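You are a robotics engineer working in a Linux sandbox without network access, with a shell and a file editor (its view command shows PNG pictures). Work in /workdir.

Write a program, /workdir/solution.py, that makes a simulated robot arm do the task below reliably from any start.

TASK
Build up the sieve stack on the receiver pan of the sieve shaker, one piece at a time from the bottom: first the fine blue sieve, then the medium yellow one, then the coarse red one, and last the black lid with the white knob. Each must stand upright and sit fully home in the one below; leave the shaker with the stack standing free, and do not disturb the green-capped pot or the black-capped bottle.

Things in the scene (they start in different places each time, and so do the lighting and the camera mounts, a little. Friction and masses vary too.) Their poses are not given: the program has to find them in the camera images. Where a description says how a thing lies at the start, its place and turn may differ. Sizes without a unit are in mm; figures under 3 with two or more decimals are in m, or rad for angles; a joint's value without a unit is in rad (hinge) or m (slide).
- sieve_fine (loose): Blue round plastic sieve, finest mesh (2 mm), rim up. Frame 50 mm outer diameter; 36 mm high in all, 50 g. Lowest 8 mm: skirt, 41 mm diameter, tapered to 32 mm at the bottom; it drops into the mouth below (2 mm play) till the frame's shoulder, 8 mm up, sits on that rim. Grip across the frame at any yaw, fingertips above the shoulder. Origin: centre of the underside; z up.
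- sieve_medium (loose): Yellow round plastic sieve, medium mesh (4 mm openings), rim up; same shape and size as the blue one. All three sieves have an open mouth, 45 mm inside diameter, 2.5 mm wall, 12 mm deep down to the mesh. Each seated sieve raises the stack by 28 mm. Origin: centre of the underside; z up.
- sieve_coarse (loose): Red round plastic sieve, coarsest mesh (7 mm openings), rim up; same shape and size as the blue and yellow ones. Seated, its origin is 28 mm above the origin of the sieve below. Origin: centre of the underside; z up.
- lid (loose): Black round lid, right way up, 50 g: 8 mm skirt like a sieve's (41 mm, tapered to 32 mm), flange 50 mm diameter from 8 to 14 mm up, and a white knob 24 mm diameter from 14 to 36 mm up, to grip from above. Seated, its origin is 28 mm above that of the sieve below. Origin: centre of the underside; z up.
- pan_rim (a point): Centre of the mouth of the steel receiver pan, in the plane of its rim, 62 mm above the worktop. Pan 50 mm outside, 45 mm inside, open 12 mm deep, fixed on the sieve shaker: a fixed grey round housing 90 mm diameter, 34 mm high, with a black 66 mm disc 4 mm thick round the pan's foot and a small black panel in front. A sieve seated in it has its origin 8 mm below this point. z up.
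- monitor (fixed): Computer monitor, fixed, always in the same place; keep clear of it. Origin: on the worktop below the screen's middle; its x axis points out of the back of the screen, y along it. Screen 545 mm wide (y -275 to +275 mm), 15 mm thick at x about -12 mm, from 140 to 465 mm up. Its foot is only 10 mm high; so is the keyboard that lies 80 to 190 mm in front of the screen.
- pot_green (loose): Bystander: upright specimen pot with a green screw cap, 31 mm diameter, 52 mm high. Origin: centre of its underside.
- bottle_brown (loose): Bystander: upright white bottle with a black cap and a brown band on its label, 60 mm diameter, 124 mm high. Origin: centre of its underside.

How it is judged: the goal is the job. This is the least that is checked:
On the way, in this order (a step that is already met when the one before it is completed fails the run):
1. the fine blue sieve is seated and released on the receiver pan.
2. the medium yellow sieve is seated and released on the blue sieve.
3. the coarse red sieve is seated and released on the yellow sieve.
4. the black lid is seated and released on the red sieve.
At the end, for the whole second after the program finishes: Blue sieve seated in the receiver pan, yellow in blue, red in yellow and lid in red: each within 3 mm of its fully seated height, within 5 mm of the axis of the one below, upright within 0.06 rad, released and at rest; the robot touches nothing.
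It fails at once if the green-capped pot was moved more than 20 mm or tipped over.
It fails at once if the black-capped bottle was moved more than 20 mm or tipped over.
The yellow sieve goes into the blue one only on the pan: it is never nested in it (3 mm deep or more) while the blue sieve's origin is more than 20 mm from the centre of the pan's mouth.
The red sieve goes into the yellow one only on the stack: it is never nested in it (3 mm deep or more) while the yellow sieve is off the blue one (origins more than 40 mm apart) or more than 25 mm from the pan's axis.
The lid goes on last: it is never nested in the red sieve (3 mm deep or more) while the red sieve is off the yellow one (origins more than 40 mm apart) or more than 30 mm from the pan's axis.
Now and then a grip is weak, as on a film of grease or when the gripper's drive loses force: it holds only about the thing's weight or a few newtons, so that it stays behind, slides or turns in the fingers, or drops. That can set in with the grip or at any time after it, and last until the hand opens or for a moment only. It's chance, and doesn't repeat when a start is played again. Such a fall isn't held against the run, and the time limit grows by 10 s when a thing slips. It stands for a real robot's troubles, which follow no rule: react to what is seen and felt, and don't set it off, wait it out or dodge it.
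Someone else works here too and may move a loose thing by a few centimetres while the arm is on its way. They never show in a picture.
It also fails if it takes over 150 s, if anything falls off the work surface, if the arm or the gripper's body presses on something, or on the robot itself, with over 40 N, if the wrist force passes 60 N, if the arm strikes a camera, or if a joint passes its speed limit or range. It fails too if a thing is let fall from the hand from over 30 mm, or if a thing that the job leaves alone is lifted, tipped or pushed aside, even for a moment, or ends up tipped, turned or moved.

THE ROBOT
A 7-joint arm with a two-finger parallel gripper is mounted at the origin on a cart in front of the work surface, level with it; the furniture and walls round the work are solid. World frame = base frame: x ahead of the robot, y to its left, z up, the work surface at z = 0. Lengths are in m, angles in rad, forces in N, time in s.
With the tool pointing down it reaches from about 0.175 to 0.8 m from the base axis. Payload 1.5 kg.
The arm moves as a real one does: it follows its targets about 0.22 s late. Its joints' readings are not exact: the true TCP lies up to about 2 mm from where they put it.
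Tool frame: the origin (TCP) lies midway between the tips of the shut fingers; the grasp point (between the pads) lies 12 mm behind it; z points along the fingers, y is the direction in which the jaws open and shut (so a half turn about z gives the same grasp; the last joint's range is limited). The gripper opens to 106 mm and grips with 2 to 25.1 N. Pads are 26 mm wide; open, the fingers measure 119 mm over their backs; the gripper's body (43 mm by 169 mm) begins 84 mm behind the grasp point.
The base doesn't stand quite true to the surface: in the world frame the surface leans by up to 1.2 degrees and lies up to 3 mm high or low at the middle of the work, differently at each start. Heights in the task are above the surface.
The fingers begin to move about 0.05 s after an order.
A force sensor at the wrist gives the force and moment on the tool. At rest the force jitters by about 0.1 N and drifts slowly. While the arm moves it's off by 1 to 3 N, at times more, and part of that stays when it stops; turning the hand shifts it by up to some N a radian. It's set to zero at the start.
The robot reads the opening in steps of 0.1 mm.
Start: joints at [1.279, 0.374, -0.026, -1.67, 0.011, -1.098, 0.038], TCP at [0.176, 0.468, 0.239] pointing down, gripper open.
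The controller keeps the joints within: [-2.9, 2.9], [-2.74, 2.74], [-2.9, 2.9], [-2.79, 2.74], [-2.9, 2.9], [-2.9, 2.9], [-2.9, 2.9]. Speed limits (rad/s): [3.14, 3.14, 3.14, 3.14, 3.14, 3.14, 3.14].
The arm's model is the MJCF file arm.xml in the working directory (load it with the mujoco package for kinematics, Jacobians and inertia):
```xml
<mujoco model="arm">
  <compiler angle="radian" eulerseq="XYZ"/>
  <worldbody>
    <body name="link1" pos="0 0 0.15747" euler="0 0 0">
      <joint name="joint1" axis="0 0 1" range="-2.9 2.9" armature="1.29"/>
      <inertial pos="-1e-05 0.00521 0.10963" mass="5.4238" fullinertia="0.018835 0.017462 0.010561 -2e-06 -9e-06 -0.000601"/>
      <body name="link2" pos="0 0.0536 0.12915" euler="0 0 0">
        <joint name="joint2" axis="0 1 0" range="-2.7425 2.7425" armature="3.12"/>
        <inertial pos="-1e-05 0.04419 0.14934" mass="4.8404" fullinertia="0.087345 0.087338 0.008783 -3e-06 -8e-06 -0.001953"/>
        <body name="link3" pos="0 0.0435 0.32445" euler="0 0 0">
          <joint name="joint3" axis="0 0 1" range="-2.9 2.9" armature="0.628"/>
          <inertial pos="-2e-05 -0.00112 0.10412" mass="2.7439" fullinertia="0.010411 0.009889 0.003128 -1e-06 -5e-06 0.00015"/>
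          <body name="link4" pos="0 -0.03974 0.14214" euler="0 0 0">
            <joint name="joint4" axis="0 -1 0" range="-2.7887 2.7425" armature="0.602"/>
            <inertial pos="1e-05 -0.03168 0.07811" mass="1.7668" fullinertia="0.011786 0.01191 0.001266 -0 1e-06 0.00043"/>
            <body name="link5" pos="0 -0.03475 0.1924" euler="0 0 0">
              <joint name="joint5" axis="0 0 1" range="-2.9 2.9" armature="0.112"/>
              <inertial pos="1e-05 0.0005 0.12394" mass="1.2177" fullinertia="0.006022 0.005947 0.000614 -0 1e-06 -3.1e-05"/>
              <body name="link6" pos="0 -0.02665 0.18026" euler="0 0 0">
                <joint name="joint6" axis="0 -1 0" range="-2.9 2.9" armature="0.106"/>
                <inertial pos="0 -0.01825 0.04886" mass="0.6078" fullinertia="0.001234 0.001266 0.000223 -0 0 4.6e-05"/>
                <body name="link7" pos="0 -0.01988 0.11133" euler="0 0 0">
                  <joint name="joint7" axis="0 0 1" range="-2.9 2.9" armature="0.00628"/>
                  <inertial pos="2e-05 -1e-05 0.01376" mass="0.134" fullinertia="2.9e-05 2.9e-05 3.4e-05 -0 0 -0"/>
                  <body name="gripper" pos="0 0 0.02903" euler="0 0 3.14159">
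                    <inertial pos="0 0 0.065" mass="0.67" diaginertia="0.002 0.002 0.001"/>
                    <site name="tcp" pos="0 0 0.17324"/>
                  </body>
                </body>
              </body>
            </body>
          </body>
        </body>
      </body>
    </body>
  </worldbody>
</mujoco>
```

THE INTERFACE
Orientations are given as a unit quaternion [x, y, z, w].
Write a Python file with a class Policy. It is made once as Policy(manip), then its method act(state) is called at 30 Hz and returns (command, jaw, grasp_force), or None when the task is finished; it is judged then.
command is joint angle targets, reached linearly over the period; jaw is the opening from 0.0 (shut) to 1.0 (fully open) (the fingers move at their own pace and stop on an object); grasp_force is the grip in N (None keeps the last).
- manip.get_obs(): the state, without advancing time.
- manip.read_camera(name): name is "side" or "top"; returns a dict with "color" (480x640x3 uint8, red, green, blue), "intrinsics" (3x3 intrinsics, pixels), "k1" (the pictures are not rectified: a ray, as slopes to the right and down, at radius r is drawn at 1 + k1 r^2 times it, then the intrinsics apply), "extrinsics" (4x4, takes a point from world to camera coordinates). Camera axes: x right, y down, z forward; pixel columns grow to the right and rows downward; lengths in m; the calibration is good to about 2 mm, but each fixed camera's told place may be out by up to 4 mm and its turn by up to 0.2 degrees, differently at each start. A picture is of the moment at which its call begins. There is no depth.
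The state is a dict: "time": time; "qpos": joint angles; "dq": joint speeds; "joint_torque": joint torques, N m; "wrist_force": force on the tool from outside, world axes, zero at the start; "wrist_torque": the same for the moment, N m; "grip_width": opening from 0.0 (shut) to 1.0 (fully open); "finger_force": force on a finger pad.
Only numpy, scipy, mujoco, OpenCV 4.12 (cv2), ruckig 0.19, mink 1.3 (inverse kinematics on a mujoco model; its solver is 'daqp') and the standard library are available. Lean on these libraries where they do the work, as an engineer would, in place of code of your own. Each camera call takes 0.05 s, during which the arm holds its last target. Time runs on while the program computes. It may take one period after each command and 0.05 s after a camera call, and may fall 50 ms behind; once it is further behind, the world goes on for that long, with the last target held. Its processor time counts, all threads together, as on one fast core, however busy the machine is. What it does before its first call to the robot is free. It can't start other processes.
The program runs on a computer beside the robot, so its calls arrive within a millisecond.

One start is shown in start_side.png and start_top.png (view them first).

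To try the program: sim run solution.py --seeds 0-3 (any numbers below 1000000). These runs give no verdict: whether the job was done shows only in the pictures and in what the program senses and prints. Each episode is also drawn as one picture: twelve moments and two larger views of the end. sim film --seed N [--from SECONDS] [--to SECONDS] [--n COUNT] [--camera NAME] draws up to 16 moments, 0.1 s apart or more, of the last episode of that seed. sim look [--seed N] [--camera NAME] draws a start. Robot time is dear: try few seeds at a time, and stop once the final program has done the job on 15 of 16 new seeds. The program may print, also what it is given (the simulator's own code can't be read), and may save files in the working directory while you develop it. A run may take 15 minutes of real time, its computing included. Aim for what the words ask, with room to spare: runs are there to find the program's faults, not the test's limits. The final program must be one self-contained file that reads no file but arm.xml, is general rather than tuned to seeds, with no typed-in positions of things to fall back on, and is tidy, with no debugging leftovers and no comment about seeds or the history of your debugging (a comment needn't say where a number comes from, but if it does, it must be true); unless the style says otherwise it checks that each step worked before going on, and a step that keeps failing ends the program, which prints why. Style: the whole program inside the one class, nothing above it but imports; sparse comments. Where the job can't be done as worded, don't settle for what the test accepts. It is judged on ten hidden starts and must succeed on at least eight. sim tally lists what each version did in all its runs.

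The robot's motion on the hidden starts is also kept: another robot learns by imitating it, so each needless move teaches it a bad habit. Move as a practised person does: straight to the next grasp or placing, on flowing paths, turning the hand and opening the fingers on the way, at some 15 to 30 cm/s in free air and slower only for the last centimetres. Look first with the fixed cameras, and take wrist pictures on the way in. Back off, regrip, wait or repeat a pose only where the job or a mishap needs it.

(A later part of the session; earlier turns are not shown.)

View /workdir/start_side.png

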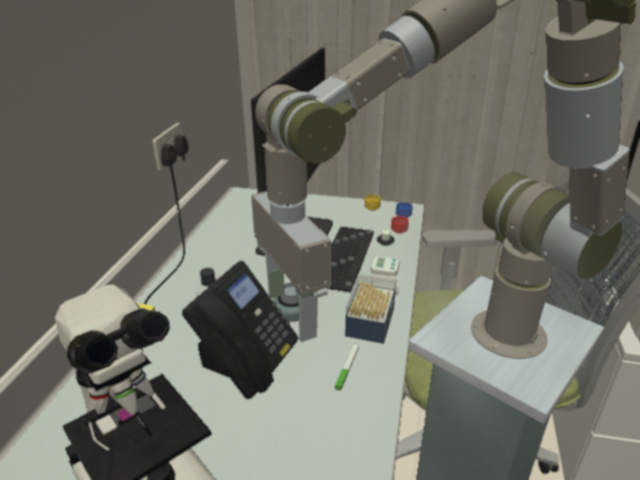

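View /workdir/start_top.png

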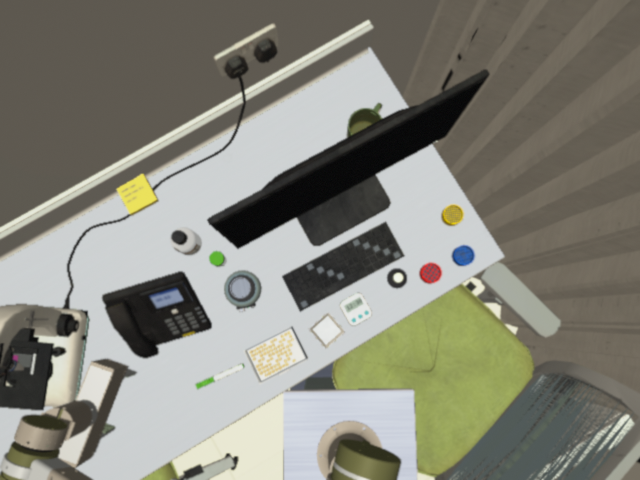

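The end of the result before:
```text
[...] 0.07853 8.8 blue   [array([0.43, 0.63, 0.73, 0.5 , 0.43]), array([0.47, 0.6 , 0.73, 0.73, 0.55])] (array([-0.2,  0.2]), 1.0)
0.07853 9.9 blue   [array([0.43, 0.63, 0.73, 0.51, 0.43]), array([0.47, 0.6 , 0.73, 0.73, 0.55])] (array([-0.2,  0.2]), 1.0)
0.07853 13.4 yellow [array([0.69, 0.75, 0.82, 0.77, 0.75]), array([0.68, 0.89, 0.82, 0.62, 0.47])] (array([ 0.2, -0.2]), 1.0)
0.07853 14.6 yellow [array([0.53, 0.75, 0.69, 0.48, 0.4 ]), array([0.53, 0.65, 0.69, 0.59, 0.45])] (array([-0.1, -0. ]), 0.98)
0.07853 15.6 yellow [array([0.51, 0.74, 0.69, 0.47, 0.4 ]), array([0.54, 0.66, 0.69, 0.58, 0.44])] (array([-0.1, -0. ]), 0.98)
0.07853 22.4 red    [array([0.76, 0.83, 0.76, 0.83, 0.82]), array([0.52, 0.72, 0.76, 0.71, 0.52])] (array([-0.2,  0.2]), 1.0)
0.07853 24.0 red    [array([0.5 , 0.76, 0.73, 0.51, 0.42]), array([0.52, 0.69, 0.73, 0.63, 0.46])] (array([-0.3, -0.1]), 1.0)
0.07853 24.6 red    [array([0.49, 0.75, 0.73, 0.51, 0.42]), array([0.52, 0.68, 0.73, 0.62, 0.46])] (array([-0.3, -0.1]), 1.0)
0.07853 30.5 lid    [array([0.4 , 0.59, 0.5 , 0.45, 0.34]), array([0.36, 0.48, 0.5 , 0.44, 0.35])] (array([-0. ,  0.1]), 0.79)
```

```bash
cd /workdir && cat -n solution.py | sed -n 1,520p
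```

```bash
cd /workdir && cat -n solution.py | sed -n 520,1000p
```

```bash
cd /workdir && cat mk.py t10.py t4.py; ls -t logs | head -30; sim tally
```

```text
     1	from collections import namedtuple
     2	
     3	import cv2
     4	import mink
     5	import mujoco
     6	import numpy as np
     7	from scipy.spatial.transform import Rotation
     8	
     9	
    10	class Policy:
    11	    """Stacks three sieves and a lid on the shaker's pan. Things are located by fitting their
    12	    outlines in the two cameras, whose poses are corrected from sightings of the gripper."""
    13	
    14	    ORDER = ("blue", "yellow", "red", "lid")
    15	    # Round things as lists of convex parts, each a list of (radius, height) circles.
    16	    SIEVE = [[(.016, 0), (.025, .008), (.025, .036)]]
    17	    SHAPES = {"blue": SIEVE, "yellow": SIEVE, "red": SIEVE,
    18	              "lid": [[(.012, .036)], [(.016, 0), (.025, .008), (.025, .014)]],
    19	              "pan": [[(.025, .038), (.025, .062)]],
    20	              "shaker": [[(.033, .034), (.033, .038)], [(.043, 0), (.045, .004), (.045, .025), (.039, .034)]]}
    21	    BYSTANDERS = {"pot": (.016, .052), "bottle": (.03, .124)}
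    22	    # Per part, the RGB weights of a channel in which it is brighter than its surroundings.
    23	    GREY = np.ones(3) / 3
    24	    CHANNELS = {"blue": [(-1, 0, .4)], "yellow": [(0, .4, -1)], "red": [(.4, -1, 0)],
    25	                "lid": [GREY, -GREY], "shaker": [-GREY, -GREY]}
    26	    HUES = {"blue": 110, "yellow": 25, "red": 0, "pot": 50}
    27	    # Bulk of the arm as (body, end, end, radius) cylinders.
    28	    LINKS = [("gripper", (0, 0, -.12), (0, 0, 0), .028), ("link6", (0, -.038, 0), (0, .064, 0), .038),
    29	             ("link5", (0, 0, 0), (0, 0, .18), .033), ("link4", (0, -.035, 0), (0, -.035, .2), .044),
    30	             ("link4", (0, -.06, 0), (0, .09, 0), .056), ("link3", (0, 0, -.3), (0, 0, .14), .066)]
    31	    # Estimator state: two camera pose errors, the worktop plane, then each thing's x and y.
    32	    SLOT = {"top": 0, "side": 6, "plane": 12, "shaker": 15, "blue": 17, "yellow": 19, "red": 21, "lid": 23}
    33	    CLUTTER_HEIGHT = .08
    34	    CELL = .003
    35	    OPEN = .106
    36	    BEHIND = .012
    37	    PERIOD = 1 / 30
    38	    GRIP = 15.
    39	    TIGHT_GRIP = 25.
    40	    CRUISE = .28
    41	    BLEND = np.bartlett(13)[1:-1] / 6
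    42	    UP = np.array([0., 0., 1.])
    43	
    44	    # An outline's offset in pixels, the offset's information matrix, the share of the visible
    45	    # outline that lies on edges, and a finer measure of the same.
    46	    Fit = namedtuple("Fit", "shift info share snug")
    47	    Grasp = namedtuple("Grasp", "cost pose width hang spot end_angles")
    48	
    49	    class Stop(Exception):
    50	        pass
    51	
    52	    def __init__(self, manip):
    53	        cv2.setNumThreads(1)
    54	        self.manip = manip
    55	        self.model = mujoco.MjModel.from_xml_path("arm.xml")
    56	        self.data = mujoco.MjData(self.model)
    57	        self.arm = mink.Configuration(self.model)
    58	        self.tool_task = mink.FrameTask("tcp", "site", position_cost=1, orientation_cost=.3)
    59	        self.posture_task = mink.PostureTask(self.model, cost=[0, 0, .02, 0, 0, 0, 0])
    60	        self.posture_task.set_target(np.zeros(7))
    61	        self.limits = [mink.ConfigurationLimit(self.model)]
    62	        self.x = np.zeros(25)
    63	        self.cov = np.diag(np.square([.003] * 3 + [.002] * 3 + [.003] * 3 + [.002] * 3
    64	                                     + [.003, .012, .012] + [.05] * 10))
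    65	        self.grid = np.stack(np.meshgrid(np.arange(.1, .8, self.CELL), np.arange(-.55, .6, self.CELL),
    66	                                         indexing="ij"), -1)
    67	        self.level = 0  # pieces on the stack
    68	        self.bystanders = {}
    69	        self.astray = {}  # origin and axis of pieces that do not stand on the worktop
    70	        self.bumps = []  # jaw headings at which a finger met something
    71	        self.held = None
    72	        self.gap = self.OPEN
    73	        self.script = self.run()
    74	
    75	    def act(self, state):
    76	        self.state = state
    77	        try:
    78	            return next(self.script, None)
    79	        except self.Stop as reason:
    80	            print(f"Stopped: {reason}")
    81	            return None
    82	
    83	    def note(self, text):
    84	        print(f"{self.state['time']:5.1f} s: {text}")
    85	
    86	    # ---------------------------------------------------------------- the job
    87	
    88	    def run(self):
    89	        self.arm.update(self.state["qpos"])
    90	        point, axes = self.hand(self.state["qpos"])
    91	        self.halt(np.r_[point, np.arctan2(axes[1, 1], axes[0, 1]), 0])
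    92	        self.survey()
    93	        setbacks = dict.fromkeys(self.ORDER, 0)
    94	        while self.level < len(self.ORDER):
    95	            name = self.ORDER[self.level]
    96	            trouble = yield from self.pick(name)
    97	            if not trouble:
    98	                trouble = yield from (self.place(name) if self.grasp.spot is None else self.turn_over(name))
    99	            if trouble:
   100	                self.note(f"{name}: {trouble}")
   101	                setbacks[name] += 1
   102	                yield from self.let_go()
   103	                if setbacks[name] > 6:
   104	                    yield from self.settle()
   105	                    raise self.Stop(f"{name} keeps failing: {trouble}")
   106	                yield from self.recover(name)
   107	            else:
   108	                self.level += 1
   109	                self.bumps = []
   110	                self.note(f"{name} is seated")
   111	
   112	    def survey(self):
   113	        top, side = self.shoot("top"), self.shoot("side")
   114	        self.first = top
   115	        self.white = float(np.percentile(cv2.cvtColor(self.plan_view(top, 0), cv2.COLOR_RGB2GRAY), 80))
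   116	        self.sight_hand(top)
   117	        self.sight_hand(side)
   118	        self.screen = self.find_screen(top)
   119	        for name in self.BYSTANDERS:
   120	            self.bystanders[name] = self.peaks(self.likeness(top, name))[0]
   121	        for name in ("shaker",) + self.ORDER:
   122	            for xy in self.peaks(self.likeness(top, name)):
   123	                self.forget(name, xy)
   124	                if self.track(top, name, 4):
   125	                    break
   126	            else:
   127	                raise self.Stop(f"cannot find {name} in the top picture")
   128	        for name in ("shaker",) + self.ORDER:
   129	            self.track(side, name, 4)
   130	        self.view_direction = np.arctan2(*(self.place_of("shaker") - side["eye"])[1::-1])
   131	        self.bearings = [np.arctan2(*self.place_of(name)[1::-1]) for name in ("shaker",) + self.ORDER]
   132	        self.map_clutter(top)
   133	
   134	    def pick(self, name):
   135	        """Grasp a piece, following it if it is moved. Returns what went wrong, if anything."""
   136	        for _ in range(4):
   137	            grasp = self.grasp = self.choose_grasp(name)
   138	            goal, self.gap = grasp.pose, self.opening(grasp.width)
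   139	            far = np.linalg.norm((goal - self.point_pose())[:2]) > .3
   140	            fallen = name in self.astray
   141	            hover = max(.056, self.clear_height(goal[None], name)[0] + .018 - goal[2]) if fallen else .056
   142	            self.travel(goal, hover, .018, name)
   143	            self.route += [(goal, .04)] if fallen else [(self.raised(goal, .026), .11), (goal, .055)]
   144	            for distance in (.13, 0) if far else (0,):
   145	                if not (yield from self.approach(goal, hover - .004, distance)):
   146	                    return "the hand met something on the way"
   147	                before = self.pose_of(name)[0]
   148	                if not self.look(name):
   149	                    self.halt(self.pose)
   150	                    return "not seen where it was"
   151	                change = self.pose_of(name)[0] - before
   152	                if np.linalg.norm(change[:2]) > (.012 if distance else .006):
   153	                    self.note(f"{name} has moved {np.linalg.norm(change) * 1000:.0f} mm")
   154	                    if not distance:
   155	                        self.halt(self.pose)
   156	                    break
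   157	                goal = self.nudge(goal, change)
   158	            else:
   159	                break
   160	        else:
   161	            return "keeps moving"
   162	
   163	        rest = self.state["wrist_force"]
   164	        while self.route or self.point()[2] > goal[2] + .003:
   165	            yield from self.tick()
   166	            if self.state["wrist_force"][2] - rest[2] > 7:
   167	                self.halt(self.raised(self.point_pose(), .005))
   168	                if fallen:
   169	                    self.bumps.append(goal[3])
   170	                return "a finger landed on something"
   171	        yield from self.shut()
   172	        if abs(self.width() - grasp.width) > .004:
   173	            self.gap = self.opening(grasp.width)
   174	            yield from self.wait(.2)
   175	            return "the grasp missed"
   176	
   177	        point, axes = self.hand(self.state["qpos"])
   178	        if name not in self.astray:
   179	            self.centre_between_jaws(name, point, axes[:, 1])
   180	            shot = self.shoot("side")
   181	            self.sight_hand(shot)
   182	            self.track(shot, name, 4)
   183	        origin, axis = self.pose_of(name)
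   184	        self.held = {"origin": (origin - point) @ axes * [1, 0, 1], "axis": axis @ axes, "weak": False}
   185	        return None
   186	
   187	    def shut(self):
   188	        self.gap = 0
   189	        widths = [self.width()]
   190	        while len(widths) < 6 or (len(widths) < 30 and widths[-3] - widths[-1] > .001):
   191	            yield from self.tick()
   192	            widths.append(self.width())
   193	
   194	    def place(self, name):
   195	        """Carry the held piece to the stack and seat it. Returns what went wrong, if anything."""
   196	        angles = np.array(self.grasp.end_angles)
   197	
   198	        def seating_pose():
   199	            return np.r_[self.seat(self.level) - self.axes_of(*angles) @ self.held["origin"], angles]
   200	
   201	        goal = seating_pose()
   202	        yield from self.carry(name, goal)
   203	        if self.dropped():
   204	            return "slipped from the hand"
   205	        shot = self.shoot("side")
   206	        self.sight_hand(shot)
   207	        self.track(shot, "shaker", 3)
   208	        angles[1] += self.sight_held(shot, name)
   209	        change = seating_pose() - goal
   210	        if np.linalg.norm(change) > .003:
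   211	            self.note(f"{name} has shifted in the fingers")
   212	            goal = seating_pose()
   213	            self.halt(self.pose)
   214	            self.route = [(self.raised(goal, max(.026, self.pose[2] - goal[2])), .05)] + self.insertion(goal)
   215	        else:
   216	            goal = self.nudge(goal, change[:3])
   217	
   218	        for _ in range(4):
   219	            push = yield from self.press(goal)
   220	            if self.dropped():
   221	                return "slipped from the hand"
   222	            if push is not None and abs(self.point()[2] - goal[2]) < .003:
   223	                break
   224	            shot = self.shoot("side")
   225	            if self.seen_seated(shot, self.level):
   226	                break
   227	            self.note(f"{name} is not home yet")
   228	            angles[1] += self.sight_held(shot, name)
   229	            if push is not None and np.linalg.norm(push[:2]) > .6 * push[2]:
   230	                self.x[self.SLOT["shaker"]:][:2] += .002 * push[:2] / np.linalg.norm(push[:2])
   231	            goal = seating_pose()
   232	            self.route = [(self.raised(self.lead, .012), .05), (self.raised(goal, .018), .05)] + self.insertion(goal)
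   233	            yield from self.wait(.6)
   234	        else:
   235	            return "does not go home"
   236	
   237	        yield from self.let_go()
   238	        if name == self.ORDER[-1]:
   239	            yield from self.settle()
   240	        shot = self.shoot("side")
   241	        self.sight_hand(shot)
   242	        for other in self.ORDER[self.level + 1:]:
   243	            if other not in self.astray and self.track(shot, other, 3) is False:
   244	                self.search(shot, other)
   245	        if self.seen_seated(shot, self.level) is False:
   246	            return "not seen in its seat"
   247	        self.astray.pop(name, None)
   248	        return None
   249	
   250	    def turn_over(self, name):
   251	        """Roll a toppled piece towards upright and set it down on clear worktop."""
   252	        axes = self.axes_of(*self.grasp.end_angles)
   253	        turned = np.vstack(self.solids(name, axes @ self.held["origin"], axes @ self.held["axis"]))
   254	        goal = np.r_[self.grasp.spot + max(-turned[:, 2].min(), .019) * self.UP, self.grasp.end_angles]
   255	        yield from self.carry(name, goal)
   256	        if not self.dropped():
   257	            yield from self.press(goal)
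   258	            self.forget(name, goal[:2])
   259	        return "turned over after a fall"
   260	
   261	    def carry(self, name, goal):
   262	        """Lift the piece and bring it over the goal, taking hold afresh if the grip gives at lift-off."""
   263	        start = self.lead
   264	        self.travel(goal, .04, self.grasp.hang, name)
   265	        self.route += self.insertion(goal)
   266	        route, weak = list(self.route), 0
   267	        for _ in range(7):
   268	            yield from self.tick()
   269	            weak = weak + 1 if self.weak_grip() else 0
   270	            if weak > 3:
   271	                self.note(f"{name}: weak grip, taking hold again")
   272	                self.halt(start)
   273	                self.gap = self.grasp.width + .014
   274	                yield from self.wait(.35)
   275	                yield from self.shut()
   276	                self.route = route
   277	                break
   278	        if not (yield from self.approach(goal, .036, 0)) and not self.dropped():
   279	            raise self.Stop(f"the hand met something while carrying {name}")
   280	
   281	    def insertion(self, goal):
   282	        return [(self.raised(goal, .016), .07), (self.raised(goal, .005), .03), (self.raised(goal, -.006), .012)]
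   283	
   284	    def press(self, goal):
   285	        """Go on down until the piece meets resistance, and return that force."""
   286	        forces = [self.state["wrist_force"]]
   287	        while not self.dropped() and (self.route or np.ptp(self.trail[:, 2]) > 1e-5):
   288	            yield from self.tick()
   289	            rest = np.median(forces, 0)
   290	            if self.state["wrist_force"][2] - rest[2] > (2.5 if self.point()[2] < goal[2] + .014 else 5):
   291	                self.halt(np.r_[self.pose[:2], self.point()[2], self.pose[3:]])
   292	                yield from self.wait(.1)
   293	                return self.state["wrist_force"] - rest
   294	            forces = forces[-14:] + [self.state["wrist_force"]]
   295	        if self.dropped():
   296	            self.halt(self.point_pose())
   297	        else:
   298	            yield from self.wait(.2)
   299	        return None
   300	
   301	    def let_go(self):
   302	        """Open the fingers and start straight up."""
   303	        if self.held:
   304	            self.gap = self.opening(self.grasp.width)
   305	            self.held = None
   306	            yield from self.wait(.1)
   307	        self.route = [(self.raised(self.lead, .055), .14)]
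   308	        while self.route:
   309	            yield from self.tick()
   310	
   311	    def recover(self, name):
   312	        """Find out where the pieces are after a setback."""
   313	        yield from self.settle()
   314	        side = self.shoot("side")
   315	        self.astray.pop(name, None)
   316	        stack_stands = self.level == 0 or self.seen_seated(side, self.level - 1)
   317	        before = self.place_of(name)
   318	        if stack_stands and (self.track(side, name, 3) or self.search(side, name)):
   319	            place = self.place_of(name)
   320	            if self.stands_square(side, name) and (np.linalg.norm(place - before) < .008
   321	                                                   or self.room[self.cell(place)] > .04):
   322	                return
   323	
   324	        # Fold the arm back, out of both cameras' way.
   325	        self.travel(np.r_[.27, 0, .28, -np.pi / 3, 0], 0, .018, None)
   326	        yield from self.settle()
   327	        for _ in range(4):
   328	            shots = self.shoot("top"), self.shoot("side")
   329	            if self.take_stock(shots):
   330	                return
   331	            yield from self.wait(.5)
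   332	        raise self.Stop("a piece is lost from sight")
   333	
   334	    def take_stock(self, shots):
   335	        """Establish how far the stack stands and where every other piece lies."""
   336	        while self.level and not self.seen_seated(shots[1], self.level - 1):
   337	            self.level -= 1
   338	        self.astray = {}
   339	        for level, name in list(enumerate(self.ORDER))[self.level:]:
   340	            if all(self.stands_square(shot, name) and self.track(shot, name, 3) for shot in shots):
   341	                continue
   342	            if level == self.level and all(self.seen_seated(shot, level, .85) for shot in shots):
   343	                self.note(f"{name} is seated")
   344	                self.level += 1
   345	                continue
   346	            pose = self.locate(shots, name)
   347	            if pose is None:
   348	                self.note(f"{name} is not in sight")
   349	                return False
   350	            origin, axis = pose
   351	            self.forget(name, origin[:2])
   352	            self.note(f"{name} lies at {origin.round(3)}, {np.degrees(np.arccos(axis[2])):.0f} degrees from upright")
   353	            upright = axis[2] > np.cos(.12)
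   354	            if upright and level == self.level and np.all(np.abs(origin - self.seat(level)) < (.005, .005, .003)):
   355	                self.level += 1
   356	            elif upright and abs(origin[2] - self.worktop(origin)) < .004:
   357	                self.track(shots[0], name, 3)
   358	            else:
   359	                self.astray[name] = origin, self.upright() if upright else axis
   360	        return True
   361	
   362	    def width(self):
   363	        return self.state["grip_width"] * self.OPEN
   364	
   365	    def weak_grip(self):
   366	        return self.state["finger_force"] < .7 * self.GRIP
   367	
   368	    def dropped(self):
   369	        slack = .004 if self.state["finger_force"] < .3 else .014
   370	        return self.held is not None and self.width() < self.grasp.width - slack
   371	
   372	    # ---------------------------------------------------------------- planning
   373	
   374	    def obstacles(self, but):
   375	        """Upright cylinders as (x, y, radius, top)."""
   376	        things = [(self.place_of("shaker"), .053, .036), (self.place_of("shaker"), .025, .062 + .028 * self.level)]
   377	        things += [(xy, *self.BYSTANDERS[name]) for name, xy in self.bystanders.items()]
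   378	        for name in self.ORDER[self.level:]:
   379	            if name != but:
   380	                points = np.vstack(self.solids(name, *self.pose_of(name)))
   381	                things.append((points.mean(0), .03 if name in self.astray else .025,
   382	                               points[:, 2].max() - self.worktop(points[0])))
   383	        return np.array([(*at[:2], radius, self.worktop(at) + height) for at, radius, height in things])
   384	
   385	    def clear_height(self, points, but):
   386	        """Height at which the hand's lowest point safely passes over each of the points."""
   387	        things = self.obstacles(but)
   388	        near = np.linalg.norm(points[:, None, :2] - things[:, :2], axis=-1) < things[:, 2] + .055
   389	        free = np.where(self.clutter[self.cell(points)] < .05, self.CLUTTER_HEIGHT + .015, .055)
   390	        return np.maximum(np.where(near, things[:, 3] + .022, -1).max(1), self.worktop(points.T) + free)
   391	
   392	    def cell(self, point):
   393	        steps = np.round((point[..., :2] - self.grid[0, 0]) / self.CELL)
   394	        return tuple(np.moveaxis(np.clip(steps, 0, np.array(self.grid.shape[:2]) - 1).astype(int), -1, 0))
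   395	
   396	    def screen_gap(self, point, yaw, tilt):
   397	        """Distance from the screen to the gripper's body and the wrist."""
   398	        normal, middle = self.screen
   399	        lean = np.moveaxis(np.einsum("...ij,i->...j", self.axes_of(yaw, tilt)[..., :2, :], normal), -1, 0)
   400	        body = .0215 * np.abs(lean[0]) + .0845 * np.abs(lean[1]) + np.maximum(-.09 * lean[2], -.16 * lean[2])
   401	        turn = np.arctan2(normal[1], normal[0]) - np.arctan2(point[1], point[0])
   402	        wrist = -.3 * lean[2] + .038 * abs(np.cos(turn)) + .084 * max(np.sin(turn), 0)
   403	        return normal @ (middle - point[:2]) - np.maximum(body, wrist)
   404	
   405	    def hand_gap(self, point, yaw, tilt, opening, but):
   406	        """Distance from the open fingers, the gripper's body and the wrist to the things standing round."""
   407	        things = self.obstacles(but)
   408	        x, y, radius, top = things[np.linalg.norm(things[:, :2] - point[:2], axis=1) > .02].T
   409	        axes = self.axes_of(yaw, tilt)
   410	        # Cross-sections: distance behind the grasp point, half width, and extent along the jaw axis.
   411	        sections = [(back, .013, opening / 2, opening / 2 + .007) for back in (-self.BEHIND, .02, .05)]
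   412	        sections += [(back, .0215, 0, .0845) for back in (.084, .125, .16)] + [(.22, .035, 0, .035), (.3, .08, 0, .08)]
   413	        gaps = []
   414	        for back, half_width, inner, outer in sections:
   415	            centre = point - back * axes[..., 2]
   416	            dx, dy = x - centre[..., :1], y - centre[..., 1:2]
   417	            along = np.abs(dx * axes[..., :1, 1] + dy * axes[..., 1:2, 1])
   418	            across = np.abs(dy * axes[..., :1, 1] - dx * axes[..., 1:2, 1])
   419	            flat = np.hypot(along - np.clip(along, inner, outer), np.maximum(across - half_width, 0))
   420	            bottom = centre[..., 2] - half_width * np.abs(axes[..., 2, 0])
   421	            gaps.append(np.maximum(flat - radius, bottom[..., None] - top).min(-1))
   422	            for side in (-outer, outer):
   423	                flat = self.clutter[self.cell(centre + side * axes[..., 1])] - half_width
   424	                gaps.append(np.maximum(np.maximum(flat, 0), bottom - self.worktop(point) - self.CLUTTER_HEIGHT))
   425	        return np.min(gaps, 0)
   426	
   427	    @staticmethod
   428	    def opening(width):
   429	        return max(width + .026, .056)
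   430	
   431	    @staticmethod
   432	    def crowding(gap, wanted):
   433	        return 10 * np.maximum(1 - gap / wanted, 0) ** 2
   434	
   435	    def wrist_is_free(self, point, yaw, tilt):
   436	        """Whether the wrist's joints keep clear of their limits and their singularity, elbow up."""
   437	        shoulder, upper_arm, forearm = .287, .467, .373
   438	        axes = self.axes_of(yaw, tilt)
   439	        x, y, z = np.moveaxis(point - .3 * axes[..., 2], -1, 0)
   440	        bearing, radius = np.arctan2(y, x), np.hypot(x, y)
   441	        span = np.hypot(radius, z - shoulder)
   442	        bend = (span ** 2 + forearm ** 2 - upper_arm ** 2) / (2 * span * forearm)
   443	        pitch = np.arctan2(radius, z - shoulder) + np.arccos(np.clip(bend, -1, 1))
   444	        along = np.stack([np.sin(pitch) * np.cos(bearing), np.sin(pitch) * np.sin(bearing), np.cos(pitch)], -1)
   445	        seen = np.einsum("...i,...ij->...j", along, axes)
   446	        sideways = axes[..., 1, 2] * np.cos(bearing) - axes[..., 0, 2] * np.sin(bearing)
   447	        level = bearing - yaw - np.pi / 2
   448	        last = level + (np.arctan2(-seen[..., 1], seen[..., 0]) - level + np.pi) % (2 * np.pi) - np.pi
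   449	        outwards = np.einsum("...i,...i->...", np.cross(along, axes[..., 2])[..., :2],
   450	                             np.stack([-np.sin(bearing), np.cos(bearing)], -1))
   451	        # A strongly tilted wrist must also stay over the work.
   452	        astride = (np.abs(tilt) > .3) & ((bearing < min(self.bearings) - .05) | (bearing > max(self.bearings) + .05))
   453	        return (np.abs(last) < 2.6) & (outwards > .25 - .15 * np.abs(sideways)) & (bend < .98) & ~astride
   454	
   455	    def path_cost(self, point, yaw, tilt):
   456	        return self.crowding(self.screen_gap(point, yaw, tilt), .025) + 1e3 * ~self.wrist_is_free(point, yaw, tilt)
   457	
   458	    def pose_cost(self, point, yaw, tilt, opening, name):
   459	        cost = self.path_cost(point, yaw, tilt) + self.crowding(self.hand_gap(point, yaw, tilt, opening, name), .018)
   460	        return cost + 1.5 * np.abs(tilt) + tilt ** 2 + .3 * np.sin(yaw - self.view_direction) ** 2
   461	
   462	    def clear_spot(self, name):
   463	        things = self.obstacles(name)
   464	        room = (np.linalg.norm(self.grid[..., None, :] - things[:, :2], axis=-1) - things[:, 2]).min(-1)
   465	        room = np.minimum(np.minimum(room, self.room), (self.screen[1] - self.grid) @ self.screen[0] - .07)
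   466	        bearing = np.arctan2(self.grid[..., 1], self.grid[..., 0])
   467	        room[(bearing < min(self.bearings)) | (bearing > max(self.bearings))
   468	             | (np.linalg.norm(self.grid, axis=-1) < .35)] = 0
   469	        xy = self.peaks(np.minimum(room, .07) - .02 * np.linalg.norm(self.grid - self.place_of(name)[:2], axis=-1))[0]
   470	        return np.r_[xy, self.worktop(xy)]
   471	
   472	    def choose_grasp(self, name):
   473	        lean = np.arccos(min(self.pose_of(name)[1][2], 1))
   474	        options = [self.plan_grasp(name, None)] if lean < (.8 if name == "lid" else 1.9) else []
   475	        if lean > .3 and not (options and options[0].cost < 6):
   476	            options.append(self.plan_grasp(name, self.clear_spot(name)))
   477	        grasp = min(options, key=lambda option: option.cost)
   478	        if grasp.cost > 40:
   479	            raise self.Stop(f"{name} lies where the hand cannot take it")
   480	        return grasp
   481	
   482	    def plan_grasp(self, name, spot):
   483	        """The hand's heading and tilt for picking a piece and for putting it on the stack, or down on
   484	        `spot`. A leaning piece is taken with the jaws across its lean and rolled by tilting the hand."""
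   485	        origin, axis = self.pose_of(name)
   486	        lean = np.arccos(min(axis[2], 1))
   487	        leaning = lean > .1
   488	        if name == "lid":
   489	            width, height = (.024, .031) if lean < .8 else (.05, .009)
   490	        else:
   491	            width, height = .05, .027 if lean < 1.9 else .013
   492	        point = origin + height * axis
   493	        point[2] = max(point[2], self.worktop(point) + .025)
   494	        end = self.seat(self.level) + height * self.UP if spot is None else spot + .025 * self.UP
   495	
   496	        headings = self.lead[3] + np.radians(np.arange(-120, 121, 15 if leaning else 6))
   497	        across = np.arctan2(axis[1], axis[0]) + np.pi * np.arange(-1.5, 2)
   498	        tilts = np.radians(np.arange(-56, 57, 8) if leaning else np.arange(-15, 16, 3))
   499	        pick, place, tilt, end_tilt = np.meshgrid(across if .6 < lean < 2.9 else headings, headings, tilts,
   500	                                                  [0] if spot is None else tilts, indexing="ij", sparse=True)
   501	        roll = np.arctan2(np.cos(pick) * axis[1] - np.sin(pick) * axis[0], axis[2]) if leaning else 0
   502	        if spot is None:
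   503	            end_tilt = tilt + roll
   504	            cost = 1e3 * (np.abs(end_tilt) > 1)
   505	        else:
   506	            # What lean is left decides whether it drops upright, onto its side or back on its head.
   507	            left = np.arccos(np.cos(tilt + roll - end_tilt))
   508	            sideways = np.sin(place - np.arctan2(spot[1], spot[0])) ** 2
   509	            cost = left + (left > (1.05 if name == "lid" else .62)) * (6 + 2 * sideways) + 6 * (left > 2)
   510	        askew = np.cos(pick) * axis[0] + np.sin(pick) * axis[1]
   511	        for yaw in self.bumps:
   512	            cost = cost + 10 * (np.abs(np.sin(pick - yaw)) < .35)
   513	        cost = (cost + 30 * askew ** 2 + .3 * (pick - self.lead[3]) ** 2 + .4 * (place - pick) ** 2
   514	                + self.pose_cost(point, pick, tilt, self.opening(width), name)
   515	                + self.pose_cost(end, place, end_tilt, self.opening(width), name))
   516	        for share in (.33, .67):
   517	            cost += self.path_cost(point + share * (end - point), pick + share * (place - pick),
   518	                                   tilt + share * (end_tilt - tilt))
   519	        best = np.unravel_index(cost.argmin(), cost.shape)
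   520	        pick, place, tilt, end_tilt = (np.broadcast_to(a, cost.shape)[best] for a in (pick, place, tilt, end_tilt))
```

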